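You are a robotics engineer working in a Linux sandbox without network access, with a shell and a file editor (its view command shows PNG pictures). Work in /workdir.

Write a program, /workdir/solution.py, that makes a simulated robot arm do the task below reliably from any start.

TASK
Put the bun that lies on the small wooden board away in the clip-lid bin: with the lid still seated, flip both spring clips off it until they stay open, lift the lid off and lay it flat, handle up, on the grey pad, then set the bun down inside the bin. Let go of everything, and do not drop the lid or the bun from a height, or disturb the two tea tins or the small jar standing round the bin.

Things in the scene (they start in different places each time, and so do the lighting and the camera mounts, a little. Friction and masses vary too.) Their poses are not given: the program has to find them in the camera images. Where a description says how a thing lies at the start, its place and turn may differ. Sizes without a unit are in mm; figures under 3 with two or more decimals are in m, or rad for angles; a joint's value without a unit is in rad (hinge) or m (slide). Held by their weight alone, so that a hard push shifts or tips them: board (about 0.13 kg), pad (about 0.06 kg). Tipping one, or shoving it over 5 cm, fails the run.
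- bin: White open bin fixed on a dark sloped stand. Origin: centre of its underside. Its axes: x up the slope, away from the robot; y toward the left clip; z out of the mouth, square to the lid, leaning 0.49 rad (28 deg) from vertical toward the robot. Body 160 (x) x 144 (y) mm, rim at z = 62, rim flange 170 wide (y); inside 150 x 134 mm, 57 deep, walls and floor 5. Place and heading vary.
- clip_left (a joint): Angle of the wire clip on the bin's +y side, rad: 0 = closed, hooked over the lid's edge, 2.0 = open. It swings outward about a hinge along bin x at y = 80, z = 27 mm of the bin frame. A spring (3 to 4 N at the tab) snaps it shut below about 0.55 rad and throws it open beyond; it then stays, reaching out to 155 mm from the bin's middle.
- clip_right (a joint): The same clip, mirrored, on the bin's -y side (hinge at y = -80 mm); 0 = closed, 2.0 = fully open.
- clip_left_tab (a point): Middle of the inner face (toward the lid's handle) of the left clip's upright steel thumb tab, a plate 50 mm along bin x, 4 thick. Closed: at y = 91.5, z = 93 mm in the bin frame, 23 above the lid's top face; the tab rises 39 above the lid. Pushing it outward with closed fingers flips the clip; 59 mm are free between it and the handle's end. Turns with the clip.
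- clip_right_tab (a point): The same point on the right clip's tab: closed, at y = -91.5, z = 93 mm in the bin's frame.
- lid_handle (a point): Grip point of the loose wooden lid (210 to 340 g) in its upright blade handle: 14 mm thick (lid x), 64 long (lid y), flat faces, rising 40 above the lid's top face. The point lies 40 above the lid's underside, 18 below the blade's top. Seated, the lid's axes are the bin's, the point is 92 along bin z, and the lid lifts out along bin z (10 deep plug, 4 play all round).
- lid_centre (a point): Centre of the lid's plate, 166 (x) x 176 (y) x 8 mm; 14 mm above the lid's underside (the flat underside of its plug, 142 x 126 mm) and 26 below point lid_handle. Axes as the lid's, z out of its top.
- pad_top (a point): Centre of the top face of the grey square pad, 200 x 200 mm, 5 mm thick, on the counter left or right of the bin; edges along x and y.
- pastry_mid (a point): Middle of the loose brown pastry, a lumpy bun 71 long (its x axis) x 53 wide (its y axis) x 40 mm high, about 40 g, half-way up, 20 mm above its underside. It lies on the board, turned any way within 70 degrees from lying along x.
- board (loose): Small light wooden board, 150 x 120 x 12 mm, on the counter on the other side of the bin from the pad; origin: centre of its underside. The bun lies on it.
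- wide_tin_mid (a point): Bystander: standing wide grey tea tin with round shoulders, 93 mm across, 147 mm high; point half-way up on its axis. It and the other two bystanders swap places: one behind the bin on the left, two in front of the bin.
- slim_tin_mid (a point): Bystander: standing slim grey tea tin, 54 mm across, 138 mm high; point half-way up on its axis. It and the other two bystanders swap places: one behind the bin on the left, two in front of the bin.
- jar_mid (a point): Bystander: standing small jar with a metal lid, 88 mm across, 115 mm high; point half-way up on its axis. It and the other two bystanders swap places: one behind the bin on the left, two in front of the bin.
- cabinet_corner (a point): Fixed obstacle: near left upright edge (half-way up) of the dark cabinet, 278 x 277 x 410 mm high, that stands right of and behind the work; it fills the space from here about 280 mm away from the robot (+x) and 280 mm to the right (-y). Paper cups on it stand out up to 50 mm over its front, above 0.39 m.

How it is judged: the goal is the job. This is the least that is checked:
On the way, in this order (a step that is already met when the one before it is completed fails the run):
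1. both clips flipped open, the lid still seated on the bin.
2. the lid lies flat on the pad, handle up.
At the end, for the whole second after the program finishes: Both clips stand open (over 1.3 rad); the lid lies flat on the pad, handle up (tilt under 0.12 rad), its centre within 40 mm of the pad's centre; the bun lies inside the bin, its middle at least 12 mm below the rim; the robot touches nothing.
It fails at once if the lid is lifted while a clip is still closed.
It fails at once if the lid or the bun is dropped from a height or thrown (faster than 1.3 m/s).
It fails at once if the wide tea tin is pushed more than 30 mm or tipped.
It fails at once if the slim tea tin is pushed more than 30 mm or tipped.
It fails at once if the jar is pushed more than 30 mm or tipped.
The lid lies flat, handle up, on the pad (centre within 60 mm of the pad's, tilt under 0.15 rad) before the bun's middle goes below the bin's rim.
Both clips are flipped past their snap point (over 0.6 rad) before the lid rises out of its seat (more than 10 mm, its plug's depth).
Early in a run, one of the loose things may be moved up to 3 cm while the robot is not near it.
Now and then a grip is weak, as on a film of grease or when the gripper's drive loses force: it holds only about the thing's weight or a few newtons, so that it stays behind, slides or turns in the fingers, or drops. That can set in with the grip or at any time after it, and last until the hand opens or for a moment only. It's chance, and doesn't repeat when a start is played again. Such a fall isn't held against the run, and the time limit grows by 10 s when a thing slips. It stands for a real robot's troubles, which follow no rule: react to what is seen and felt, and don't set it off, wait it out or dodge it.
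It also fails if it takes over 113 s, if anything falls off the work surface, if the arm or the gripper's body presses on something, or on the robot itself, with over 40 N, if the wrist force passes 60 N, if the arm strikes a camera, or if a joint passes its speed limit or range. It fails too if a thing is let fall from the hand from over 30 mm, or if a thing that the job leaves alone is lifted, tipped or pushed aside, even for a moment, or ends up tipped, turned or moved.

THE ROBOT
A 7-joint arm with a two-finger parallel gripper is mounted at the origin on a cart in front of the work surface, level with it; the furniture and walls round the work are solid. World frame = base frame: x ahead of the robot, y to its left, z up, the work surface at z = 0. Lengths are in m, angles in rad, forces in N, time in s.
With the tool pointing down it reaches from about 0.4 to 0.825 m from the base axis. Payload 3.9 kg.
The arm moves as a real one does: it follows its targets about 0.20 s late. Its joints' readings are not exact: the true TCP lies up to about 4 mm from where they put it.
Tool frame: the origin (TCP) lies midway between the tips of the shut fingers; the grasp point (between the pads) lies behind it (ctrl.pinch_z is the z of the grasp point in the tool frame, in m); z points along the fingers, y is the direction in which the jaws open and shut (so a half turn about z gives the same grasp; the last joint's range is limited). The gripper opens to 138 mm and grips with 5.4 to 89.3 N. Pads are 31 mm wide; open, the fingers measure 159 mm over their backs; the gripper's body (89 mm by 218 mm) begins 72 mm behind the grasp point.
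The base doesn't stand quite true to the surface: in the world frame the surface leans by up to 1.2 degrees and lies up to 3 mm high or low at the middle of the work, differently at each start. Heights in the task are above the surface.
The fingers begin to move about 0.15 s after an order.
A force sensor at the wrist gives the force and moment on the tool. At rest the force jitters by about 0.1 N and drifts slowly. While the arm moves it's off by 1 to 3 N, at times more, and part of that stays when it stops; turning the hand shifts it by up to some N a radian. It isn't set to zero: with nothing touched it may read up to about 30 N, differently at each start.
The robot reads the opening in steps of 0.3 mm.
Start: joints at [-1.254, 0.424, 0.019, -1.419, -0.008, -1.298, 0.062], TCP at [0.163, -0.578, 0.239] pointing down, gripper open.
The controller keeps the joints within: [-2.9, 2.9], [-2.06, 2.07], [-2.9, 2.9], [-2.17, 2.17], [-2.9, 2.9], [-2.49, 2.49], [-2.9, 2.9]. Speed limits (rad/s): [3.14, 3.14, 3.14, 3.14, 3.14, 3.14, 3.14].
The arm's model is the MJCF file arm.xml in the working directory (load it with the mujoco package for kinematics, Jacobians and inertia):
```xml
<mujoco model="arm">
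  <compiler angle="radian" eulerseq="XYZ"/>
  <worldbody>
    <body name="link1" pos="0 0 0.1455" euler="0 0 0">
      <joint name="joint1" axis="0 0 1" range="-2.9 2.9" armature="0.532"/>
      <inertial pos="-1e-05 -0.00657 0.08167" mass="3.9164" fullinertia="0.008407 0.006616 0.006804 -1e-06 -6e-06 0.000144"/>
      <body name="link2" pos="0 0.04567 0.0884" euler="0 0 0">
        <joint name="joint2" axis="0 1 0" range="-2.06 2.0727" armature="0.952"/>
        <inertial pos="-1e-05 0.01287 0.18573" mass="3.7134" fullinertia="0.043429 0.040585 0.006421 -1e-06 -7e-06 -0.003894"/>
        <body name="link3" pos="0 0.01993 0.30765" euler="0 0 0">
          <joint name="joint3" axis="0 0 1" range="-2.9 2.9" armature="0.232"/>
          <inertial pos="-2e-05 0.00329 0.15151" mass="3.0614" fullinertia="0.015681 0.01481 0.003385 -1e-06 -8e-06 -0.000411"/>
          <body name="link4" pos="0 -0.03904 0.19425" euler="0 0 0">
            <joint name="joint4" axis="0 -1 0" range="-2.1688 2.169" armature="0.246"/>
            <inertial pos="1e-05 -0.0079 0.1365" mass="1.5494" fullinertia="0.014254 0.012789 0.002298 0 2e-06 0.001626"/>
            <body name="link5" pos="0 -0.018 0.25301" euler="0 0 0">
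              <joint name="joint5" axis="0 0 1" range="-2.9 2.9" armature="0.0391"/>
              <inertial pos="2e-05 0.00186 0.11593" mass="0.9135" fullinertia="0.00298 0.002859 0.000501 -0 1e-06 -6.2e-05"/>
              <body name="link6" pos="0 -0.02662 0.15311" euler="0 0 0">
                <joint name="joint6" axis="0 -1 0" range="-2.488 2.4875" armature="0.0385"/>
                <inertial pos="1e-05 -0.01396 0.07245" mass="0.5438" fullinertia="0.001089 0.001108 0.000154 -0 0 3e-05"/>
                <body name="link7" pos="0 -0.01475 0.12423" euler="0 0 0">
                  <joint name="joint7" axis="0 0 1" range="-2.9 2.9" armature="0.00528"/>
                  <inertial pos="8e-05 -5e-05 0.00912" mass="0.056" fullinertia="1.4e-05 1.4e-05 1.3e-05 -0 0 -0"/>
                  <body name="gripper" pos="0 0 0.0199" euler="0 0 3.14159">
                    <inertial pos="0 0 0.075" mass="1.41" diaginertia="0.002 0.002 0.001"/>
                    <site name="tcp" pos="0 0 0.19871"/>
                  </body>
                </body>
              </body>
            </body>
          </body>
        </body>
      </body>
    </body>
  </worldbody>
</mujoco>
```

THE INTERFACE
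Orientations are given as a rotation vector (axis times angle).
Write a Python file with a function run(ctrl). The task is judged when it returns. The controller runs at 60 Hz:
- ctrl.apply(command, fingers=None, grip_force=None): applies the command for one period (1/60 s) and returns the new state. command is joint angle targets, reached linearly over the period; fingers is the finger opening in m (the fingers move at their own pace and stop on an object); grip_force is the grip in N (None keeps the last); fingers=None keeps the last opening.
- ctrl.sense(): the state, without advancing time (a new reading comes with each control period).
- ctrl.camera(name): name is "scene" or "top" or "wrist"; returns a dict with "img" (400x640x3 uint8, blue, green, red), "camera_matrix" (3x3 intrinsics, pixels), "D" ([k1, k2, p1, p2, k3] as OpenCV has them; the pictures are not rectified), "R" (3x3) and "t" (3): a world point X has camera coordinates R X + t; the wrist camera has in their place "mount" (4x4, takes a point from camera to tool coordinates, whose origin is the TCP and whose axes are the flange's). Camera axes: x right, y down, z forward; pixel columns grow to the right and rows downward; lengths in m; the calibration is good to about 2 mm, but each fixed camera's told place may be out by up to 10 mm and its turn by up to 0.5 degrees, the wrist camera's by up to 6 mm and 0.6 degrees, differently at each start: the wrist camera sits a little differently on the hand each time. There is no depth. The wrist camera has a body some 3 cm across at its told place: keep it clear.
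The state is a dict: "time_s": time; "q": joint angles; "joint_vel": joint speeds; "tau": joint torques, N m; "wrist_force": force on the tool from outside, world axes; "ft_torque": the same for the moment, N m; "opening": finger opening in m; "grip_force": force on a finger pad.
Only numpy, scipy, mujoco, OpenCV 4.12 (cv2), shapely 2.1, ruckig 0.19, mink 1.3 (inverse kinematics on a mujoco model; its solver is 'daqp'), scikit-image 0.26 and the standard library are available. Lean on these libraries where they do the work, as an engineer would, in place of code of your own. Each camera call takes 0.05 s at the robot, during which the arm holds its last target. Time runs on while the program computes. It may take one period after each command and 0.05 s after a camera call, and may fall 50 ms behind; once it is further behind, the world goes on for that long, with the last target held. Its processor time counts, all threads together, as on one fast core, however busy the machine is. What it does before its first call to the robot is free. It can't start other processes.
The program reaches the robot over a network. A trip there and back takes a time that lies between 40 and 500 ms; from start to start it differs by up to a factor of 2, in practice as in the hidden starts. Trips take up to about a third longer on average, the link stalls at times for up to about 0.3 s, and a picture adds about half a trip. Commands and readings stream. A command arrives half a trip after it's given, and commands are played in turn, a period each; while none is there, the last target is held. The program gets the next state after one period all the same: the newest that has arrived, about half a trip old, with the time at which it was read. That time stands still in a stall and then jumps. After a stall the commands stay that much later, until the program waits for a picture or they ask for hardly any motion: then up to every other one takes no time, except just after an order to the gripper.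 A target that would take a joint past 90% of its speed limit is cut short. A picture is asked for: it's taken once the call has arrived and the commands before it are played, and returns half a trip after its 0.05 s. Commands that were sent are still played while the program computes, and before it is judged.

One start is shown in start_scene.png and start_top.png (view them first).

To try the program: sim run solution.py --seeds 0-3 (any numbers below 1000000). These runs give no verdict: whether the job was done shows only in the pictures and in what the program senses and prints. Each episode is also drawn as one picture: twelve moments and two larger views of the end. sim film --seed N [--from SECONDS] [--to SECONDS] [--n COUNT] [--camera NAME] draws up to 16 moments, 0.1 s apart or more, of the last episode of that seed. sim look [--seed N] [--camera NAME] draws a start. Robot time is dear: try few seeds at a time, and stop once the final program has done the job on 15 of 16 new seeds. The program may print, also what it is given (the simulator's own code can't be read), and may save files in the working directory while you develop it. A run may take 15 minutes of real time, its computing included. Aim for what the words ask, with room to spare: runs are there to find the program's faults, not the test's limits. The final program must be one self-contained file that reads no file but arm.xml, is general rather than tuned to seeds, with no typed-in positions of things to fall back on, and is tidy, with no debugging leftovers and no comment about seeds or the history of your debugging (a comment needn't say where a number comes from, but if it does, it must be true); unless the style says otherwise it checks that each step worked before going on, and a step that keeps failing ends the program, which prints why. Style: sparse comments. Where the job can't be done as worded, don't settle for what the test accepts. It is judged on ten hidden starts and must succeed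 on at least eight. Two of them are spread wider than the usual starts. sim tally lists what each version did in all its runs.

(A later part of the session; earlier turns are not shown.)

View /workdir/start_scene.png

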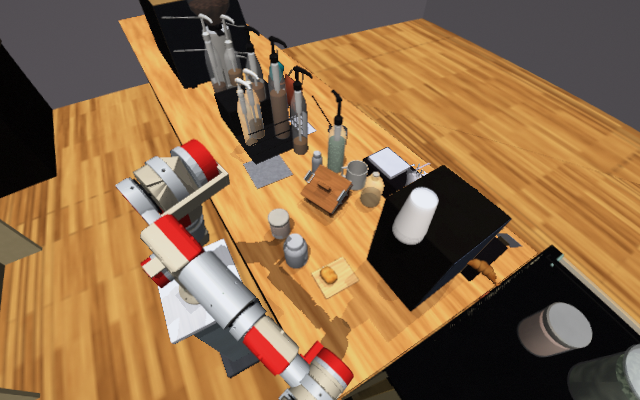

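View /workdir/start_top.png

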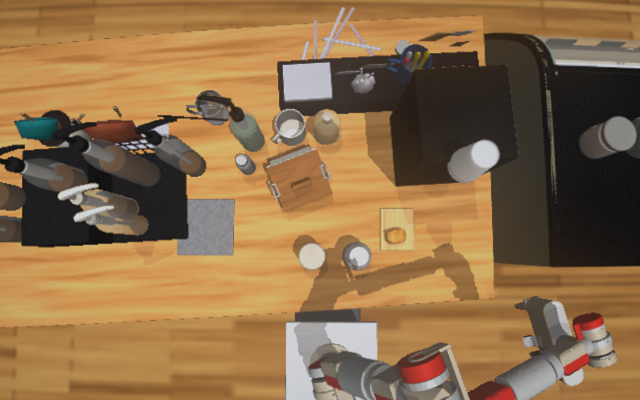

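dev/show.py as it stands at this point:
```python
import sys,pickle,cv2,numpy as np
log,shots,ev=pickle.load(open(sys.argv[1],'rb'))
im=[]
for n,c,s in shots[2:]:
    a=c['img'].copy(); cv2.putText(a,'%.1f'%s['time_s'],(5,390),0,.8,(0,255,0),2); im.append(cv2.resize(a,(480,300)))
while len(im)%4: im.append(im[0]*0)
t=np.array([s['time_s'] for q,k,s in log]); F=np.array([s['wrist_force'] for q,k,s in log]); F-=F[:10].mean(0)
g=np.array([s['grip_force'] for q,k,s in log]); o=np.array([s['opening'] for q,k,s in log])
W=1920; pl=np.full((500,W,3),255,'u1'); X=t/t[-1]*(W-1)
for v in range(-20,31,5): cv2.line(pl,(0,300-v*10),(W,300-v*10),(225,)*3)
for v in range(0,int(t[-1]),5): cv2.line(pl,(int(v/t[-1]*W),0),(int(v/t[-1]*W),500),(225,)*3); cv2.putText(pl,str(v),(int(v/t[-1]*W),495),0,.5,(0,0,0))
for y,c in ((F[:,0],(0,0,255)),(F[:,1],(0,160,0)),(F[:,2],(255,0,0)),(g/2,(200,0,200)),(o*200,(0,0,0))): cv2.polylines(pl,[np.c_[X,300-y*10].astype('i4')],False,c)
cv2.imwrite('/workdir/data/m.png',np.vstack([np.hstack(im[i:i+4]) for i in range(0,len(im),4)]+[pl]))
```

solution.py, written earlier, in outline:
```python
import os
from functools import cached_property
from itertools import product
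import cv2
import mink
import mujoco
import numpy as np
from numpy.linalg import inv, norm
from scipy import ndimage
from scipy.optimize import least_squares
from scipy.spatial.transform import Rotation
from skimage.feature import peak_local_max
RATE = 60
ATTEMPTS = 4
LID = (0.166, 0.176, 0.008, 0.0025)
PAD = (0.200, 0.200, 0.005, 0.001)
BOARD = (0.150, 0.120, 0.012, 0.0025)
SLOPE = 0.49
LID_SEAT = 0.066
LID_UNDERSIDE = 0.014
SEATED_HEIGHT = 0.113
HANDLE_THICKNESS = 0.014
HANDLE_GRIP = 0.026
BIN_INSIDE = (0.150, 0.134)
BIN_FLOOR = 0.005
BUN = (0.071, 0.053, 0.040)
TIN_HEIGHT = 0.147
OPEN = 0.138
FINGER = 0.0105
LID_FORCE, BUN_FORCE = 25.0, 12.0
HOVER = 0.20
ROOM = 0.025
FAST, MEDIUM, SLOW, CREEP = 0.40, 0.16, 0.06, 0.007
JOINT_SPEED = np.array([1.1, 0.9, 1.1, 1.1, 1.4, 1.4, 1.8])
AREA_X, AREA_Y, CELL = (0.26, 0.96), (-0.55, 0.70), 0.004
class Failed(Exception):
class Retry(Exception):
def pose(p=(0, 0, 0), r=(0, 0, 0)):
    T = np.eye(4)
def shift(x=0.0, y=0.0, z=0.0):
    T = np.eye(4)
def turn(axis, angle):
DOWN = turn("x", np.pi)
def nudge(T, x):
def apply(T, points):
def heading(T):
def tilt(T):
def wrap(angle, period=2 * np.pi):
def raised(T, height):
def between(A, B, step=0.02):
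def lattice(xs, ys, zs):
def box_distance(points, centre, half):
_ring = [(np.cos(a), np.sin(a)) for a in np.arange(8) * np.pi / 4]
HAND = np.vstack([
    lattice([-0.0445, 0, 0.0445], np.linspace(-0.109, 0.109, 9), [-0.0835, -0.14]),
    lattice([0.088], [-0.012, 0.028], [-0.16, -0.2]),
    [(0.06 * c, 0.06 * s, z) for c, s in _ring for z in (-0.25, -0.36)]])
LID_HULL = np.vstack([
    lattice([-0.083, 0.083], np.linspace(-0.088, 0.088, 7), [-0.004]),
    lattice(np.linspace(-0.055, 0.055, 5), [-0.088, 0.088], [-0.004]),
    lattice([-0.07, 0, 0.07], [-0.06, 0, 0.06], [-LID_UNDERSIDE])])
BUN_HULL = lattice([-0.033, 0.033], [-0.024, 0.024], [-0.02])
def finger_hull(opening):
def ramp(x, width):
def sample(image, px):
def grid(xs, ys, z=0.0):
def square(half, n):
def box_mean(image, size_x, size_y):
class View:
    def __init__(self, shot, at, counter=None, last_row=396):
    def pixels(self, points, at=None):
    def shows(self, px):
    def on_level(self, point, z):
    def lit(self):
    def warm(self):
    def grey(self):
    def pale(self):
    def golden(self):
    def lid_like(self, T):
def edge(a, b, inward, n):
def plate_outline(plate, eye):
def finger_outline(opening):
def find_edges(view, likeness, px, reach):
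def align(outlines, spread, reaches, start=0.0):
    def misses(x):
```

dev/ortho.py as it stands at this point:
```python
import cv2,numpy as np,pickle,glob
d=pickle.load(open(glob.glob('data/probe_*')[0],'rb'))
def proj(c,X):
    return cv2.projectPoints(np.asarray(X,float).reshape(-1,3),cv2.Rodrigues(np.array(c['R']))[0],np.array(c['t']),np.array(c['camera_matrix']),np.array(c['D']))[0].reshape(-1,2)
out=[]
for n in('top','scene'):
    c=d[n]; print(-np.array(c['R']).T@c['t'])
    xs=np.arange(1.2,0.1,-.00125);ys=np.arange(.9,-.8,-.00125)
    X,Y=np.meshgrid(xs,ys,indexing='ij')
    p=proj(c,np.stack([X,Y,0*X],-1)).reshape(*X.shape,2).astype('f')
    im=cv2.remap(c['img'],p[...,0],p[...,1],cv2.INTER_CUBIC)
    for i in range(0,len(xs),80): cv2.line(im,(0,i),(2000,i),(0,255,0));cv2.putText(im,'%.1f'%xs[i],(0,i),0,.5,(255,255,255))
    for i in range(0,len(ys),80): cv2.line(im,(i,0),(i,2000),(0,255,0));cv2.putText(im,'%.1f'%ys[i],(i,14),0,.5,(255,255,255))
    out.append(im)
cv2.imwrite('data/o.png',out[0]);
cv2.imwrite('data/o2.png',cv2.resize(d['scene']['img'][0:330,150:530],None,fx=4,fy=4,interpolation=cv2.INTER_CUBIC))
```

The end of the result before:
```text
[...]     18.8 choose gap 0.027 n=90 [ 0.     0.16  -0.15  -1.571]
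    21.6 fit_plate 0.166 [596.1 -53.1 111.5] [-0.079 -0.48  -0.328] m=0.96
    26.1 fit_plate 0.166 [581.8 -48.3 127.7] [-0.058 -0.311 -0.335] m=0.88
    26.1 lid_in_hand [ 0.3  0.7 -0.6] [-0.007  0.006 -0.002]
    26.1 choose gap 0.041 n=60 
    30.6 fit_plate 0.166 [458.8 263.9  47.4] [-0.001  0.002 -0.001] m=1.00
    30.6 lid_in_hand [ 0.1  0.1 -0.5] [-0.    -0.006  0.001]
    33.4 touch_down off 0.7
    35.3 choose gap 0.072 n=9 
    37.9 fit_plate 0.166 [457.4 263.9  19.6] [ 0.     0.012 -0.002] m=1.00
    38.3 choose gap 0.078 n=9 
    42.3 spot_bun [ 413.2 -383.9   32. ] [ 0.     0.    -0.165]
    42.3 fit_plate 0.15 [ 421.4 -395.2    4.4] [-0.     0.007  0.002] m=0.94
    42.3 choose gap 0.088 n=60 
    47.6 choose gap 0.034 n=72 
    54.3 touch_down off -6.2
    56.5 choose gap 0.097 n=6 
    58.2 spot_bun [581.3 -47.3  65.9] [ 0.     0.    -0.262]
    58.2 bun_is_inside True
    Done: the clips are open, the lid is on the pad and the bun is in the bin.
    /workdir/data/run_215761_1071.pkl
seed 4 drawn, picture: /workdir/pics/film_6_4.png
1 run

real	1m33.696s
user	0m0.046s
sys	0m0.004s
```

```bash
cd /workdir; python dev/show.py data/run_215761_1071.pkl
```

View /workdir/data/m.png

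View /workdir/pics/film_6_4.png

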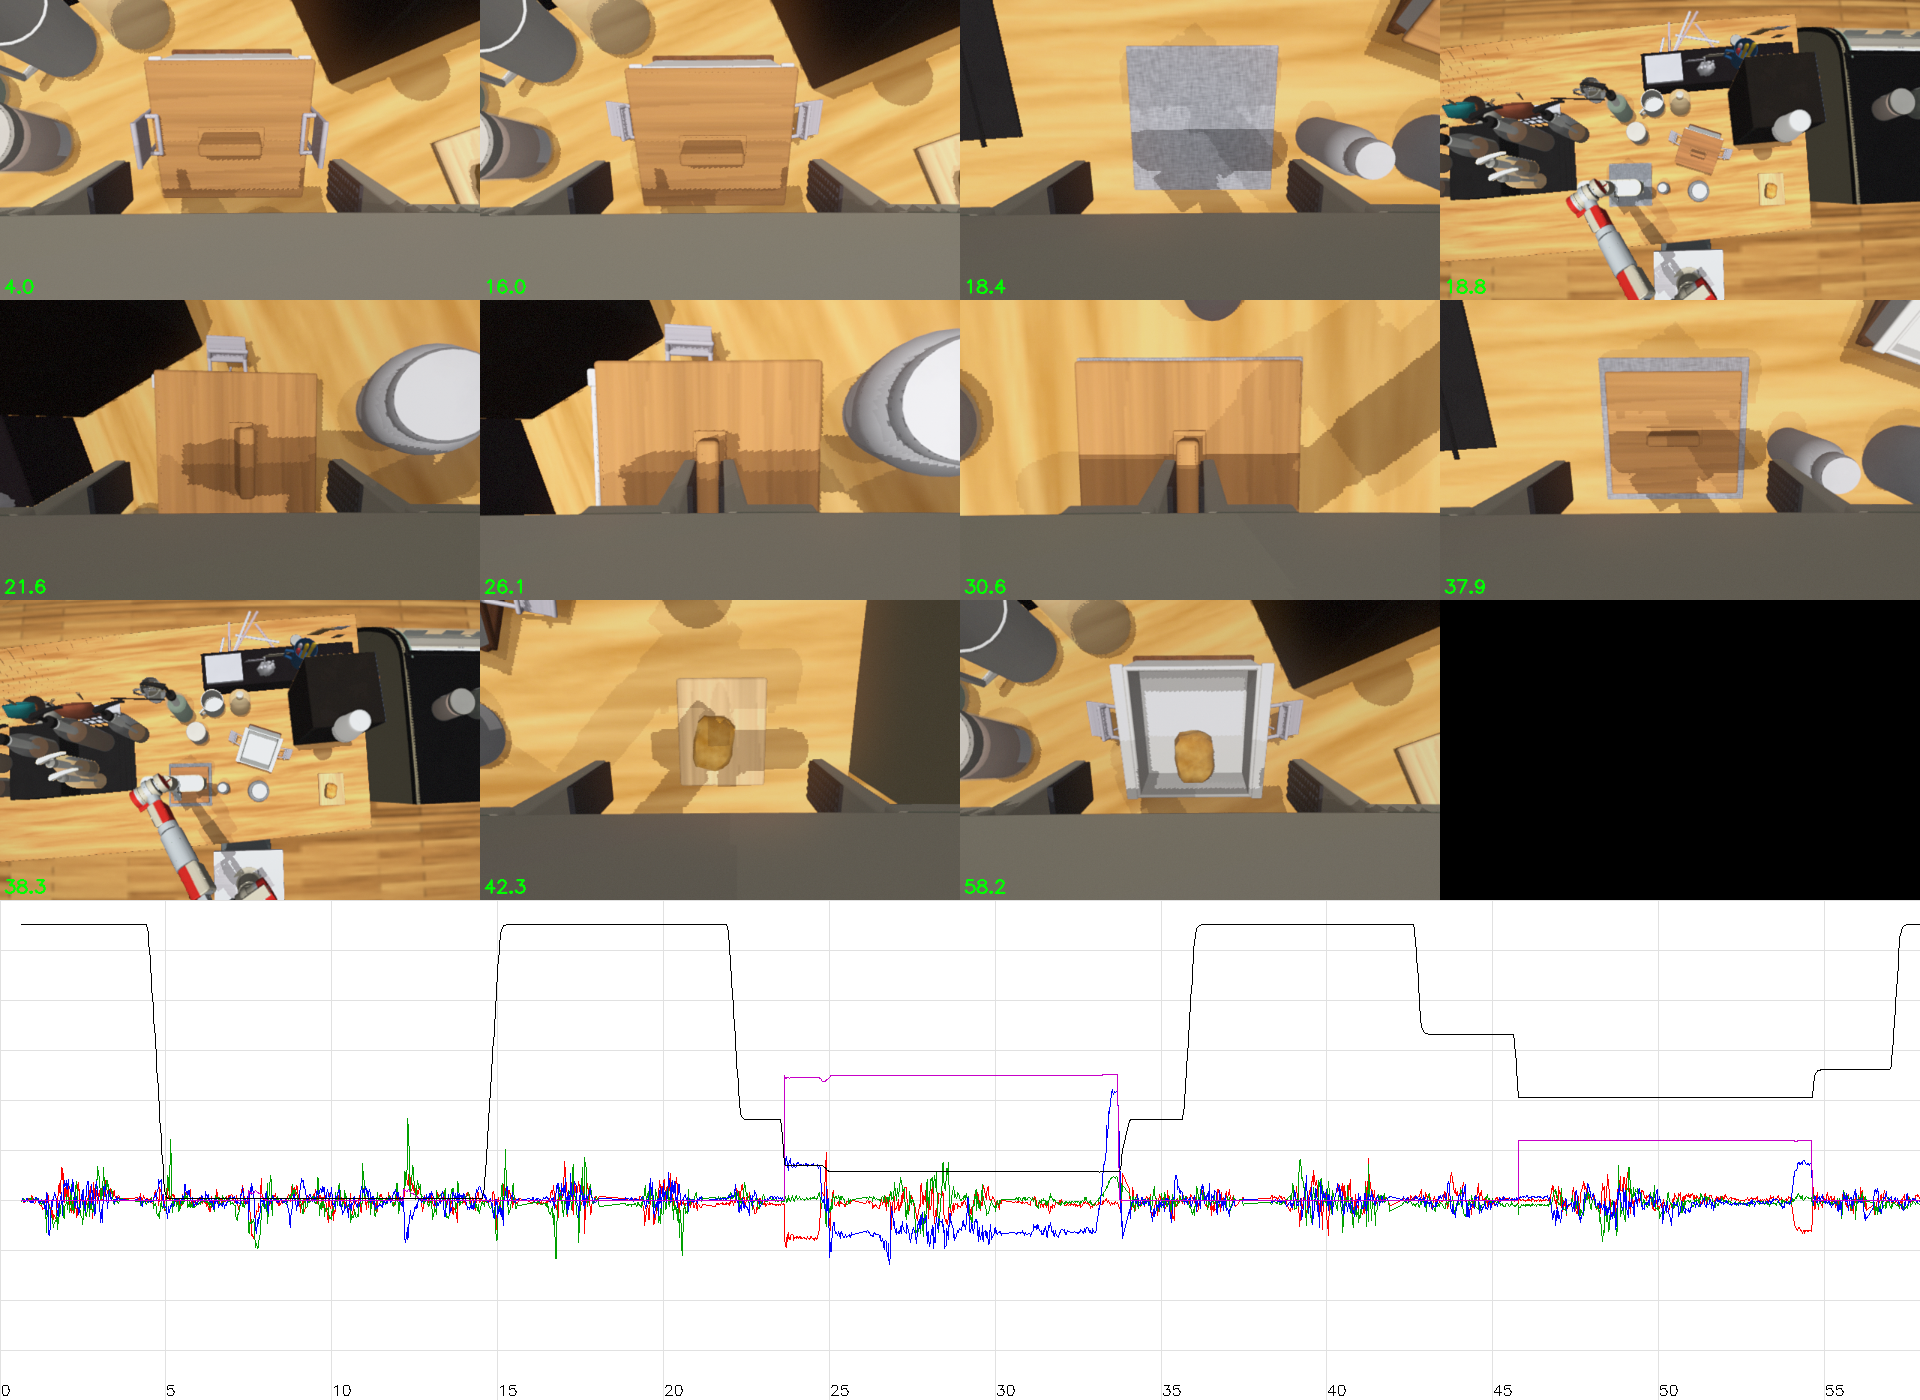

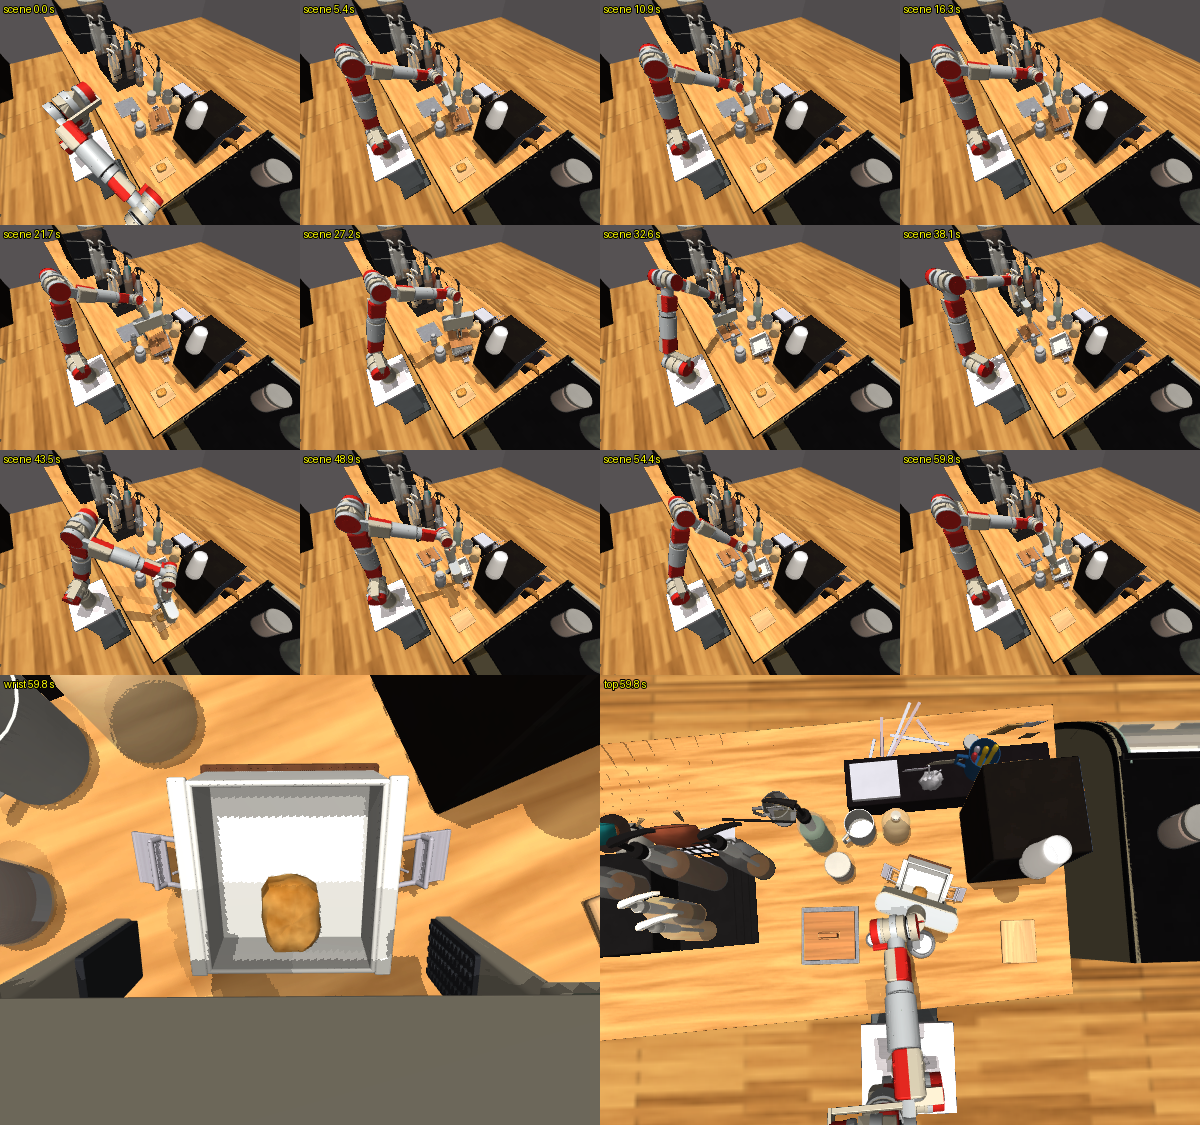

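```bash
cd /workdir; cat > dev/mock.py <<'E'
import sys,pickle,glob,time; sys.path.insert(0,'.')
import solution as S
from solution import *
np.set_printoptions(precision=3,suppress=True,linewidth=200)
c0=pickle.load(open(glob.glob('data/probe_*')[0],'rb'))
class C:
    pinch_z=-.0115
    def __init__(s,img): s.img=img; s.q=np.array([-1.254,0.424,0.019,-1.419,-0.008,-1.298,0.062]); s.t=0; s.o=.138; s.floor=0; s.qs=[]
    def sense(s): return dict(q=s.q,time_s=s.t,joint_vel=np.zeros(7),wrist_force=np.zeros(3),opening=max(s.o,s.floor),grip_force=20.)
    def apply(s,q,fingers=None,grip_force=None):
        s.q=q; s.t+=1/60; s.qs.append(q)
        if fingers is not None: s.o=fingers
        return s.sense()
    def camera(s,n): s.t+=1; return dict(c0['top'],img=s.img) if n=='top' else c0['wrist']
class V:
    grey=None
    def lid_like(s,T): return None
S.fit_plate=lambda plate,sights,T,*a,**k:(T,1)
class J(Job):
    def wrist(s): s.ctrl.t+=1; return V()
    def shut_clips(s,v): return []
    def lid_in_hand(s,e): return e
    def bun_is_inside(s): return True
    def locate_bun(s,r):
        s.look_down(r); b=spot_bun(s.top().view,r); s.b=b
        assert b is not None,'nobun'
        return b
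    def choose(s,o,h,*a,**k):
        r=Job.choose(s,o,h,*a,**k); s.out.append('%d'%(1e3*s.obstacles.clearance(r[0],h if h is not None else finger_hull(.08)))+(str(np.array(r[1]).round(2)) if isinstance(r[1],tuple) and len(r[1])==4 else '')); return r
    def travel(s,g,held=finger_hull(OPEN),watch=None):
        n=len(s.ctrl.qs); r=Job.travel(s,g,held,watch); s.tg=min(s.tg,s.obstacles.clearance([s.arm.fk(q) for q in s.ctrl.qs[n::5]],held)); return r
ims=[]
dx=float(sys.argv[1]) if len(sys.argv)>1 else 0
c0['top']['t']=np.array(c0['top']['t'])-np.array(c0['top']['R'])@[dx,0,0]
for i in range(3,51):
    c=C(cv2.imread(f'pics/look_{i}.png')); j=J(c); j.out=[]; j.tg=1; j.b=None; t0=time.process_time();err=''
    try:
        j.survey(); l=j.lid.copy(); j.open_clips(); c.floor=.014; j.move_lid(); c.floor=.051; j.move_bun()
    except Exception as e: err='!!!! '+repr(e)
    q=np.array(c.qs+[c.q])
    print(i,'lid',l[:2,3],'%.2f'%heading(l),'pad',j.pad[:2,3],len(j.obstacles.tins),' '.join(j.out),'| trav %d'%(j.tg*1e3),'t %.0f cpu %.1f'%(c.t,time.process_time()-t0),'q4 %.2f q7 %.2f v %.2f'%(abs(q[:,3]).max(),abs(q[:,6]).max(),abs(np.diff(q,axis=0)).max()*60),err)
    p=j.top(); im=p.level(p.view.img,0).astype('u1'); im[j.obstacles.tall<0,2]=200; im=cv2.resize(im,None,fx=1.5,fy=1.5)
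    px=lambda x,y:(int((y-AREA_Y[0])/CELL*1.5+.5),int((x-AREA_X[0])/CELL*1.5+.5))
    for x,y,r in j.obstacles.tins: cv2.circle(im,px(x,y),int(r/CELL*1.5),(0,255,0))
    for T,h in ((l,LID),(j.pad,PAD),(j.b,BUN)):
        if T is not None: cv2.polylines(im,[np.array([px(*p.view.on_level(a,0)[:2]) for a in apply(T,np.array([[1,1,0],[1,-1,0],[-1,-1,0],[-1,1,0]])*np.array(h[:3])/2)])],True,(255,0,0))
    im=im[::-1,::-1].copy(); cv2.putText(im,str(i),(5,250),0,.7,(0,0,0),2); ims.append(im)
for k in (0,1): cv2.imwrite(f'data/m{k}.png',np.vstack([np.hstack(ims[i:i+4]) for i in range(24*k,24*k+24,4)]))
E
python dev/mock.py
```

View /workdir/data/m1.png

View /workdir/data/m0.png

```text
3 lid [0.56 0.01] -0.30 pad [0.408 0.354] 3 98 40 98 61 21[ 0.    0.16  0.   -1.57] 73 61 88 73 25 | trav 28 t 56 cpu 0.7 q4 2.12 q7 2.35 v 1.80 
4 lid [0.608 0.027] 0.05 pad [ 0.496 -0.278] 3 111 49 111 30 21[0.   0.16 0.   1.57] 59 30 47 41 24 | trav 19 t 57 cpu 0.7 q4 2.14 q7 2.17 v 1.80 
5 lid [ 0.587 -0.033] -0.30 pad [0.424 0.294] 3 98 55 98 82 27[ 0.    0.16 -0.15 -1.57] 54 82 85 93 33 | trav 29 t 56 cpu 0.7 q4 2.05 q7 2.41 v 1.80 
6 lid [0.56  0.124] -0.15 pad [0.368 0.442] 3 117 34 117 34 21[ 0.    0.16  0.   -1.57] 26 37 97 95 31 | trav 25 t 57 cpu 0.7 q4 2.09 q7 2.51 v 1.80 
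7 lid [0.609 0.12 ] -0.09 pad [ 0.476 -0.222] 3 101 42 101 45 21[0.   0.16 0.   1.57] 35 45 48 48 28 | trav 30 t 56 cpu 0.3 q4 1.95 q7 2.49 v 1.80 
8 lid [0.609 0.166] -0.18 pad [ 0.452 -0.222] 3 128 48 128 81 40[0.   0.   0.   1.57] 33 81 28 30 28 | trav 28 t 57 cpu 0.4 q4 2.00 q7 2.33 v 1.80 
9 lid [0.559 0.11 ] 0.24 pad [ 0.42  -0.274] 3 98 48 98 93 26[0.   0.16 0.15 1.57] 99 93 27 31 31 | trav 26 t 56 cpu 0.6 q4 2.08 q7 2.28 v 1.80 
10 lid [0.639 0.039] 0.17 pad [ 0.448 -0.29 ] 3 114 42 114 61 23[0.   0.   0.3  1.57] 90 61 44 12 26 | trav 12 t 57 cpu 0.5 q4 1.96 q7 2.49 v 1.80 
11 lid [0.604 0.038] -0.24 pad [ 0.436 -0.262] 3 95 41 95 86 21[0.   0.16 0.   1.57] 38 86 30 33 28 | trav 28 t 55 cpu 0.6 q4 2.00 q7 1.55 v 1.65 
a pose is out of reach
12 lid [ 0.614 -0.018] -0.24 pad [0.468 0.346] 3 87 33 87 77 57[ 0.    0.    0.   -1.57] 77 77 39 31 39 | trav -14 t 54 cpu 0.5 q4 2.13 q7 2.83 v 1.80 
13 lid [0.486 0.097] -0.28 pad [ 0.348 -0.294] 2 106 19 106 101 87[ 0.01  0.   -0.3   1.57] 56 101 80 73 26 | trav 24 t 57 cpu 0.6 q4 2.14 q7 2.26 v 1.80 
14 lid [ 0.564 -0.014] -0.17 pad [0.416 0.306] 3 97 43 97 109 21[ 0.    0.16  0.   -1.57] 106 109 122 95 28 | trav 28 t 56 cpu 0.6 q4 2.11 q7 2.27 v 1.80 
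15 lid [0.554 0.053] 0.31 pad [ 0.372 -0.246] 3 92 45 92 85 21[0.   0.16 0.   1.57] 49 85 32 30 29 | trav 25 t 56 cpu 0.5 q4 2.09 q7 2.86 v 1.80 
16 lid [ 0.543 -0.024] -0.36 pad [ 0.404 -0.394] 2 91 56 91 125 21[0.   0.16 0.   1.57] 107 125 106 60 26 | trav 22 t 55 cpu 0.4 q4 2.07 q7 1.20 v 1.40 
17 lid [0.651 0.011] -0.10 pad [ 0.52  -0.334] 3 92 26 92 31 26[0.   0.   0.   1.57] 29 31 75 64 39 | trav -15 t 57 cpu 0.4 q4 2.06 q7 2.19 v 1.80 
18 lid [0.615 0.021] -0.09 pad [ 0.464 -0.31 ] 3 111 61 111 74 19[-0.01  0.    0.3   1.57] 90 74 54 65 38 | trav 21 t 57 cpu 0.4 q4 2.14 q7 2.40 v 1.80 
19 lid [0.61  0.118] -0.30 pad [0.468 0.398] 3 114 44 114 55 25[ 0.    0.    0.   -1.57] 29 29 24 33 38 | trav 19 t 57 cpu 0.3 q4 2.12 q7 2.86 v 1.80 
20 lid [0.622 0.059] -0.32 pad [ 0.488 -0.318] 3 114 11 114 29 15[0.   0.   0.   1.57] 29 29 59 39 39 | trav 8 t 57 cpu 0.4 q4 2.10 q7 1.62 v 1.80 
21 lid [0.622 0.092] 0.00 pad [0.496 0.426] 3 133 58 133 58 13[ 0.01  0.    0.   -1.57] 20 21 54 63 39 | trav 20 t 55 cpu 0.4 q4 2.13 q7 2.23 v 1.79 
22 lid [ 0.555 -0.025] -0.35 pad [ 0.396 -0.326] 3 114 68 114 93 21[0.   0.16 0.   1.57] 93 93 106 85 33 | trav 26 t 55 cpu 0.4 q4 2.13 q7 1.21 v 1.77 
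23 lid [0.571 0.018] 0.08 pad [0.416 0.382] 3 90 36 90 35 21[ 0.    0.16  0.   -1.57] 46 35 79 68 26 | trav 28 t 56 cpu 0.4 q4 2.08 q7 2.37 v 1.80 
24 lid [ 0.54  -0.025] -0.34 pad [ 0.368 -0.386] 2 90 52 90 146 23[0.   0.16 0.   1.57] 107 146 69 28 14 | trav 35 t 55 cpu 0.5 q4 2.14 q7 1.22 v 1.40 
25 lid [ 0.53 -0.08] 0.00 pad [ 0.392 -0.362] 2 94 43 94 133 21[0.   0.16 0.   1.57] 107 133 121 95 28 | trav 27 t 55 cpu 0.5 q4 2.14 q7 2.25 v 1.80 
26 lid [ 0.511 -0.004] -0.09 pad [ 0.408 -0.286] 2 94 57 94 109 14[0.   0.16 0.15 1.57] 99 109 98 69 26 | trav 28 t 56 cpu 0.6 q4 2.11 q7 2.44 v 1.80 
27 lid [0.525 0.056] 0.18 pad [0.384 0.402] 2 92 42 92 41 22[ 0.    0.16  0.   -1.57] 41 41 81 36 26 | trav 30 t 55 cpu 0.5 q4 2.14 q7 1.56 v 1.76 
28 lid [ 0.541 -0.08 ] -0.16 pad [0.388 0.29 ] 2 100 45 100 96 25[ 0.    0.16  0.15 -1.57] 37 96 161 95 26 | trav 28 t 55 cpu 0.4 q4 2.08 q7 1.49 v 1.60 
29 lid [0.645 0.097] -0.33 pad [0.472 0.402] 3 95 22 95 41 25[ 0.01  0.   -0.15  1.57] 43 41 25 33 39 | trav 20 t 55 cpu 0.4 q4 2.01 q7 1.56 v 1.80 
30 lid [ 0.493 -0.026] -0.05 pad [0.332 0.286] 2 107 47 107 151 20[-0.01  0.16  0.15 -1.57] 59 151 150 95 26 | trav 25 t 55 cpu 0.8 q4 2.13 q7 1.44 v 1.46 
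31 lid [0.612 0.04 ] 0.04 pad [ 0.488 -0.242] 3 90 42 90 29 11[0.   0.   0.15 1.57] 57 29 46 35 26 | trav 25 t 57 cpu 0.5 q4 2.00 q7 2.53 v 1.80 
32 lid [ 0.546 -0.05 ] 0.00 pad [ 0.404 -0.314] 2 97 44 97 109 27[0.   0.16 0.15 1.57] 99 109 66 66 25 | trav 31 t 56 cpu 0.5 q4 2.06 q7 2.35 v 1.80 
33 lid [0.569 0.153] -0.14 pad [ 0.448 -0.174] 3 114 62 114 62 21[0.   0.16 0.   1.57] 43 62 -10 20 15 | trav -10 t 56 cpu 0.5 q4 2.06 q7 2.10 v 1.80 
34 lid [0.609 0.063] -0.17 pad [0.452 0.382] 3 118 60 118 67 21[ 0.    0.    0.15 -1.57] 25 67 50 46 33 | trav 25 t 56 cpu 0.4 q4 2.06 q7 2.59 v 1.80 
35 lid [0.542 0.054] 0.15 pad [0.424 0.378] 2 89 38 89 47 21[ 0.    0.16  0.   -1.57] 57 47 122 83 26 | trav 29 t 56 cpu 0.5 q4 2.08 q7 2.36 v 1.80 
36 lid [0.616 0.081] 0.32 pad [0.5   0.454] 3 138 68 138 47 23[ 0.    0.    0.   -1.57] 21 21 67 59 38 | trav 22 t 56 cpu 0.5 q4 2.05 q7 1.75 v 1.80 
37 lid [ 0.529 -0.082] -0.04 pad [ 0.4   -0.386] 2 94 43 94 106 21[0.   0.16 0.   1.57] 107 106 71 43 27 | trav 27 t 56 cpu 0.5 q4 2.13 q7 2.28 v 1.80 
Traceback (most recent call last):
  File "/workdir/dev/mock.py", line 41, in <module>
    print(i,'lid',l[:2,3],'%.2f'%heading(l),'pad',j.pad[:2,3],len(j.obstacles.tins),' '.join(j.out),'| trav %d'%(j.tg*1e3),'t %.0f cpu %.1f'%(c.t,time.process_time()-t0),'q4 %.2f q7 %.2f v %.2f'%(abs(q[:,3]).max(),abs(q[:,6]).max(),abs(np.diff(q,axis=0)).max()*60),err)
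                                                  ^^^^^
AttributeError: 'J' object has no attribute 'pad'
```

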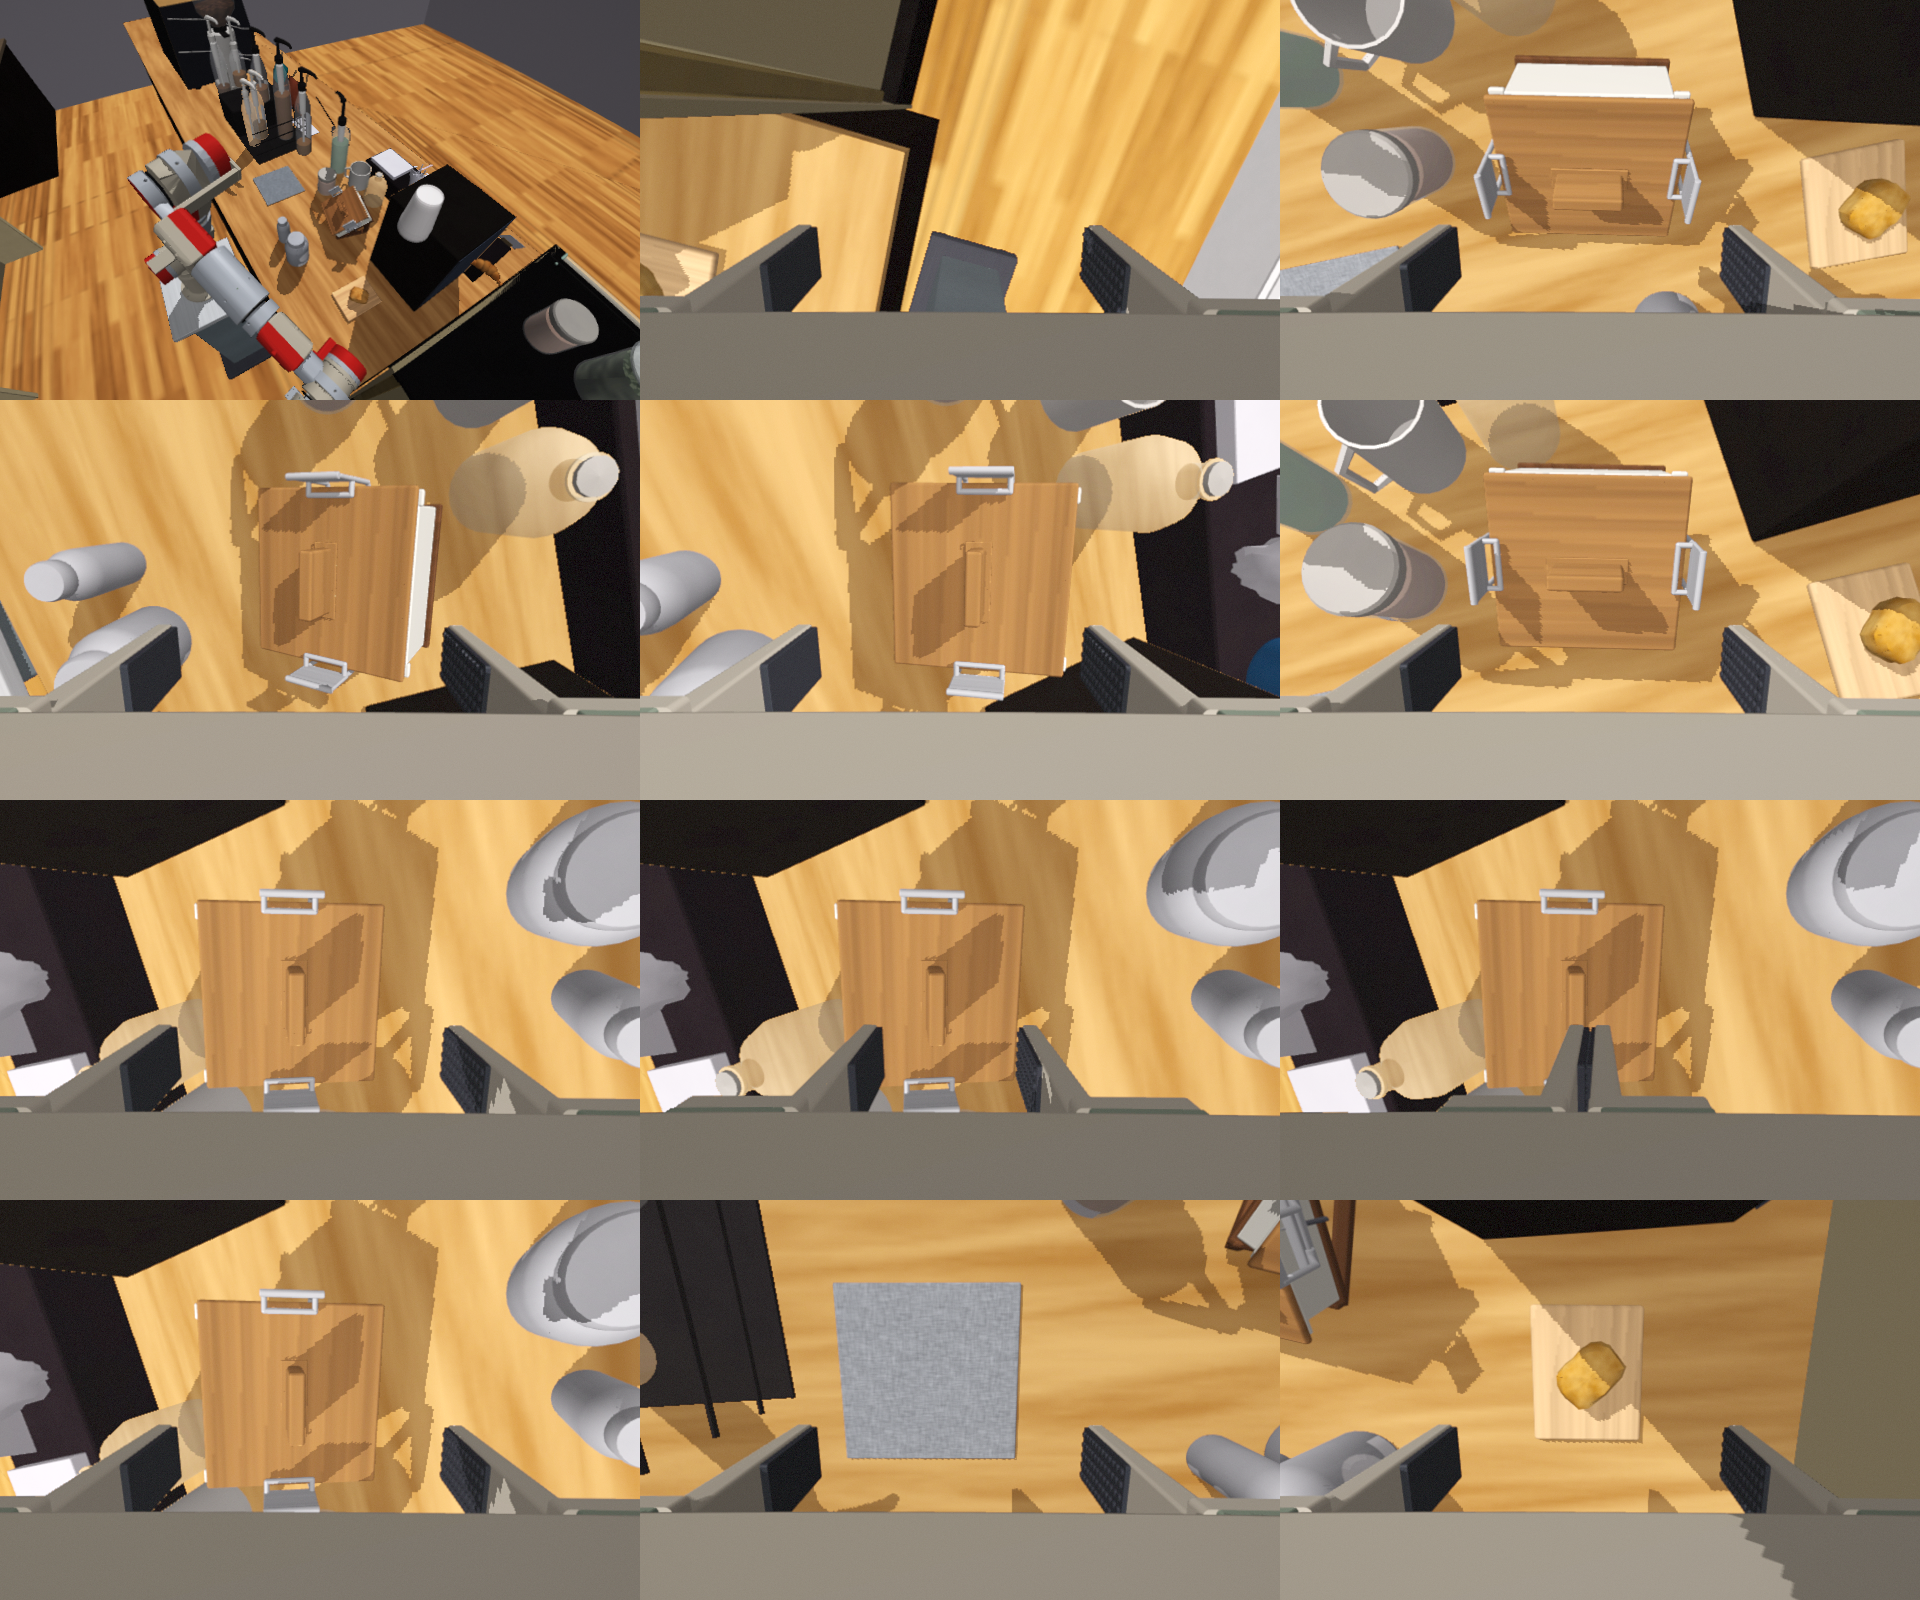

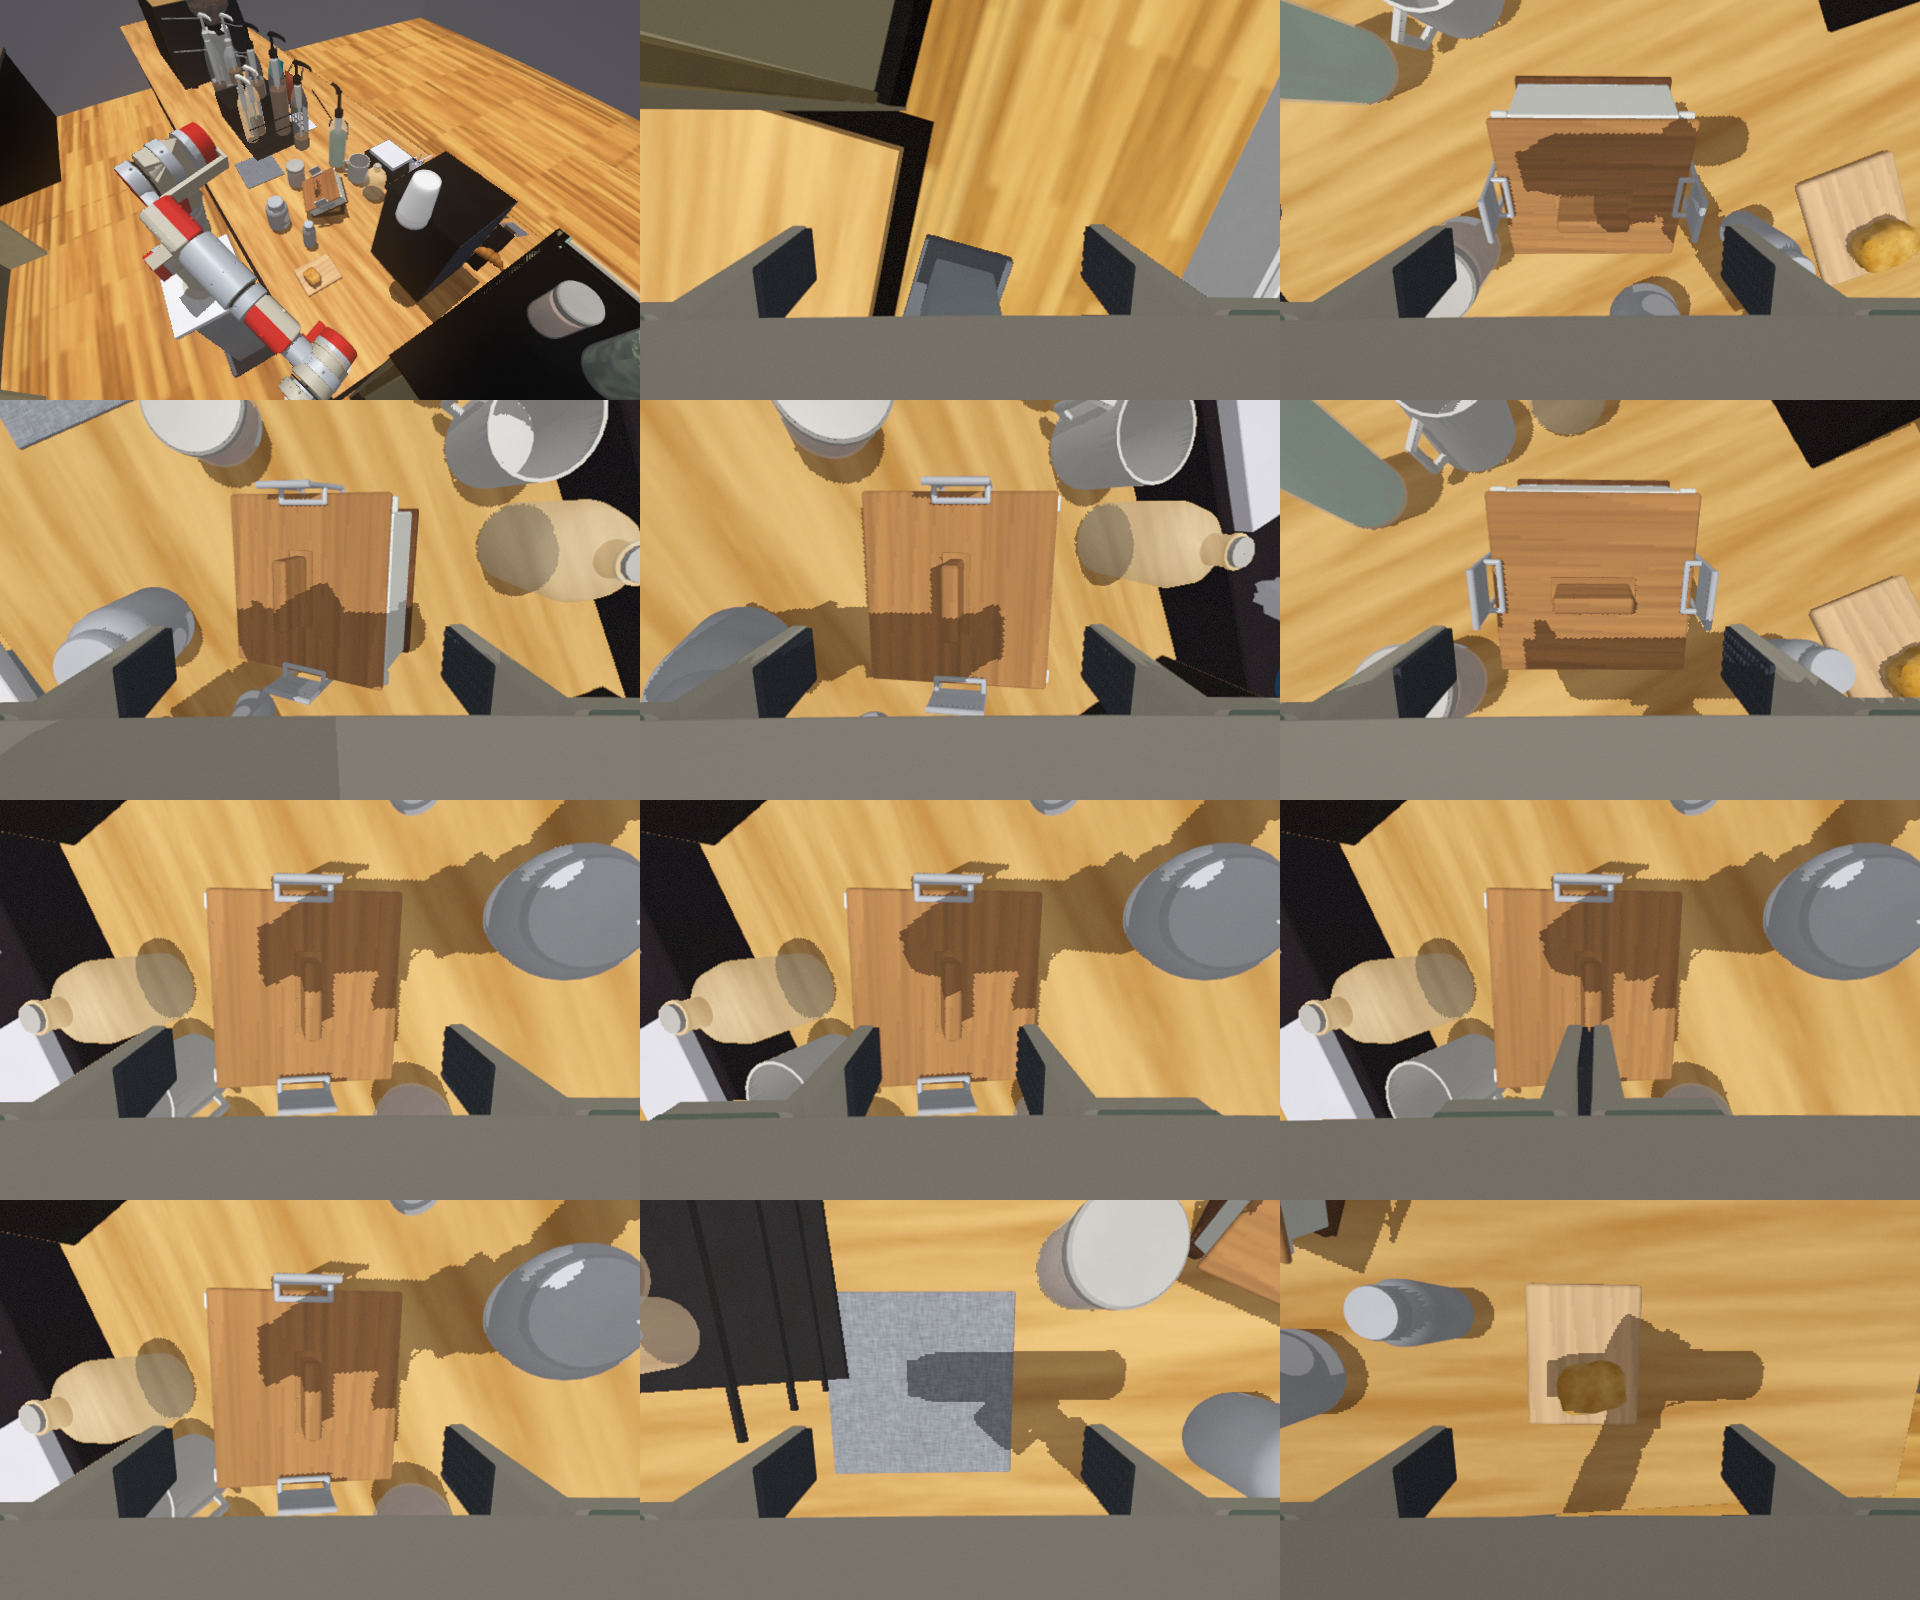

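```bash
cd /workdir; python - <<'E'
import sys,pickle,glob; sys.path.insert(0,'.')
from solution import *
c=pickle.load(open(glob.glob('data/probe_*')[0],'rb'))['top']; S=np.eye(4);S[:3,:3]=c['R'];S[:3,3]=c['t']
cm=lambda v:cv2.applyColorMap(np.clip(v*255,0,255).astype('u1'),cv2.COLORMAP_TURBO)
rows=[]
for i in range(3,51):
    V=View(dict(c,img=cv2.imread(f'pics/look_{i}.png')),inv(S)); p=Plan(V)
    try: p.lid(.113);p.pad();p.bun(.03)
    except Exception as e:
        print(i,e,V.counter); rows.append(np.hstack([p.level(V.img,0).astype('u1'),cm(p.level(V.counter['hue']-V.hue,0)/.3+.4),cm(p.level(V.warm,0)/1.5)])[::-1,::-1])
cv2.imwrite('data/m.png',cv2.resize(np.vstack(rows),None,fx=2,fy=2))
E
```

View /workdir/data/m.png

```text
38 the lid is not to be seen {'hue': np.float32(0.5456768), 'warmth': np.float32(0.559957), 'light': np.float32(144.54001)}
```

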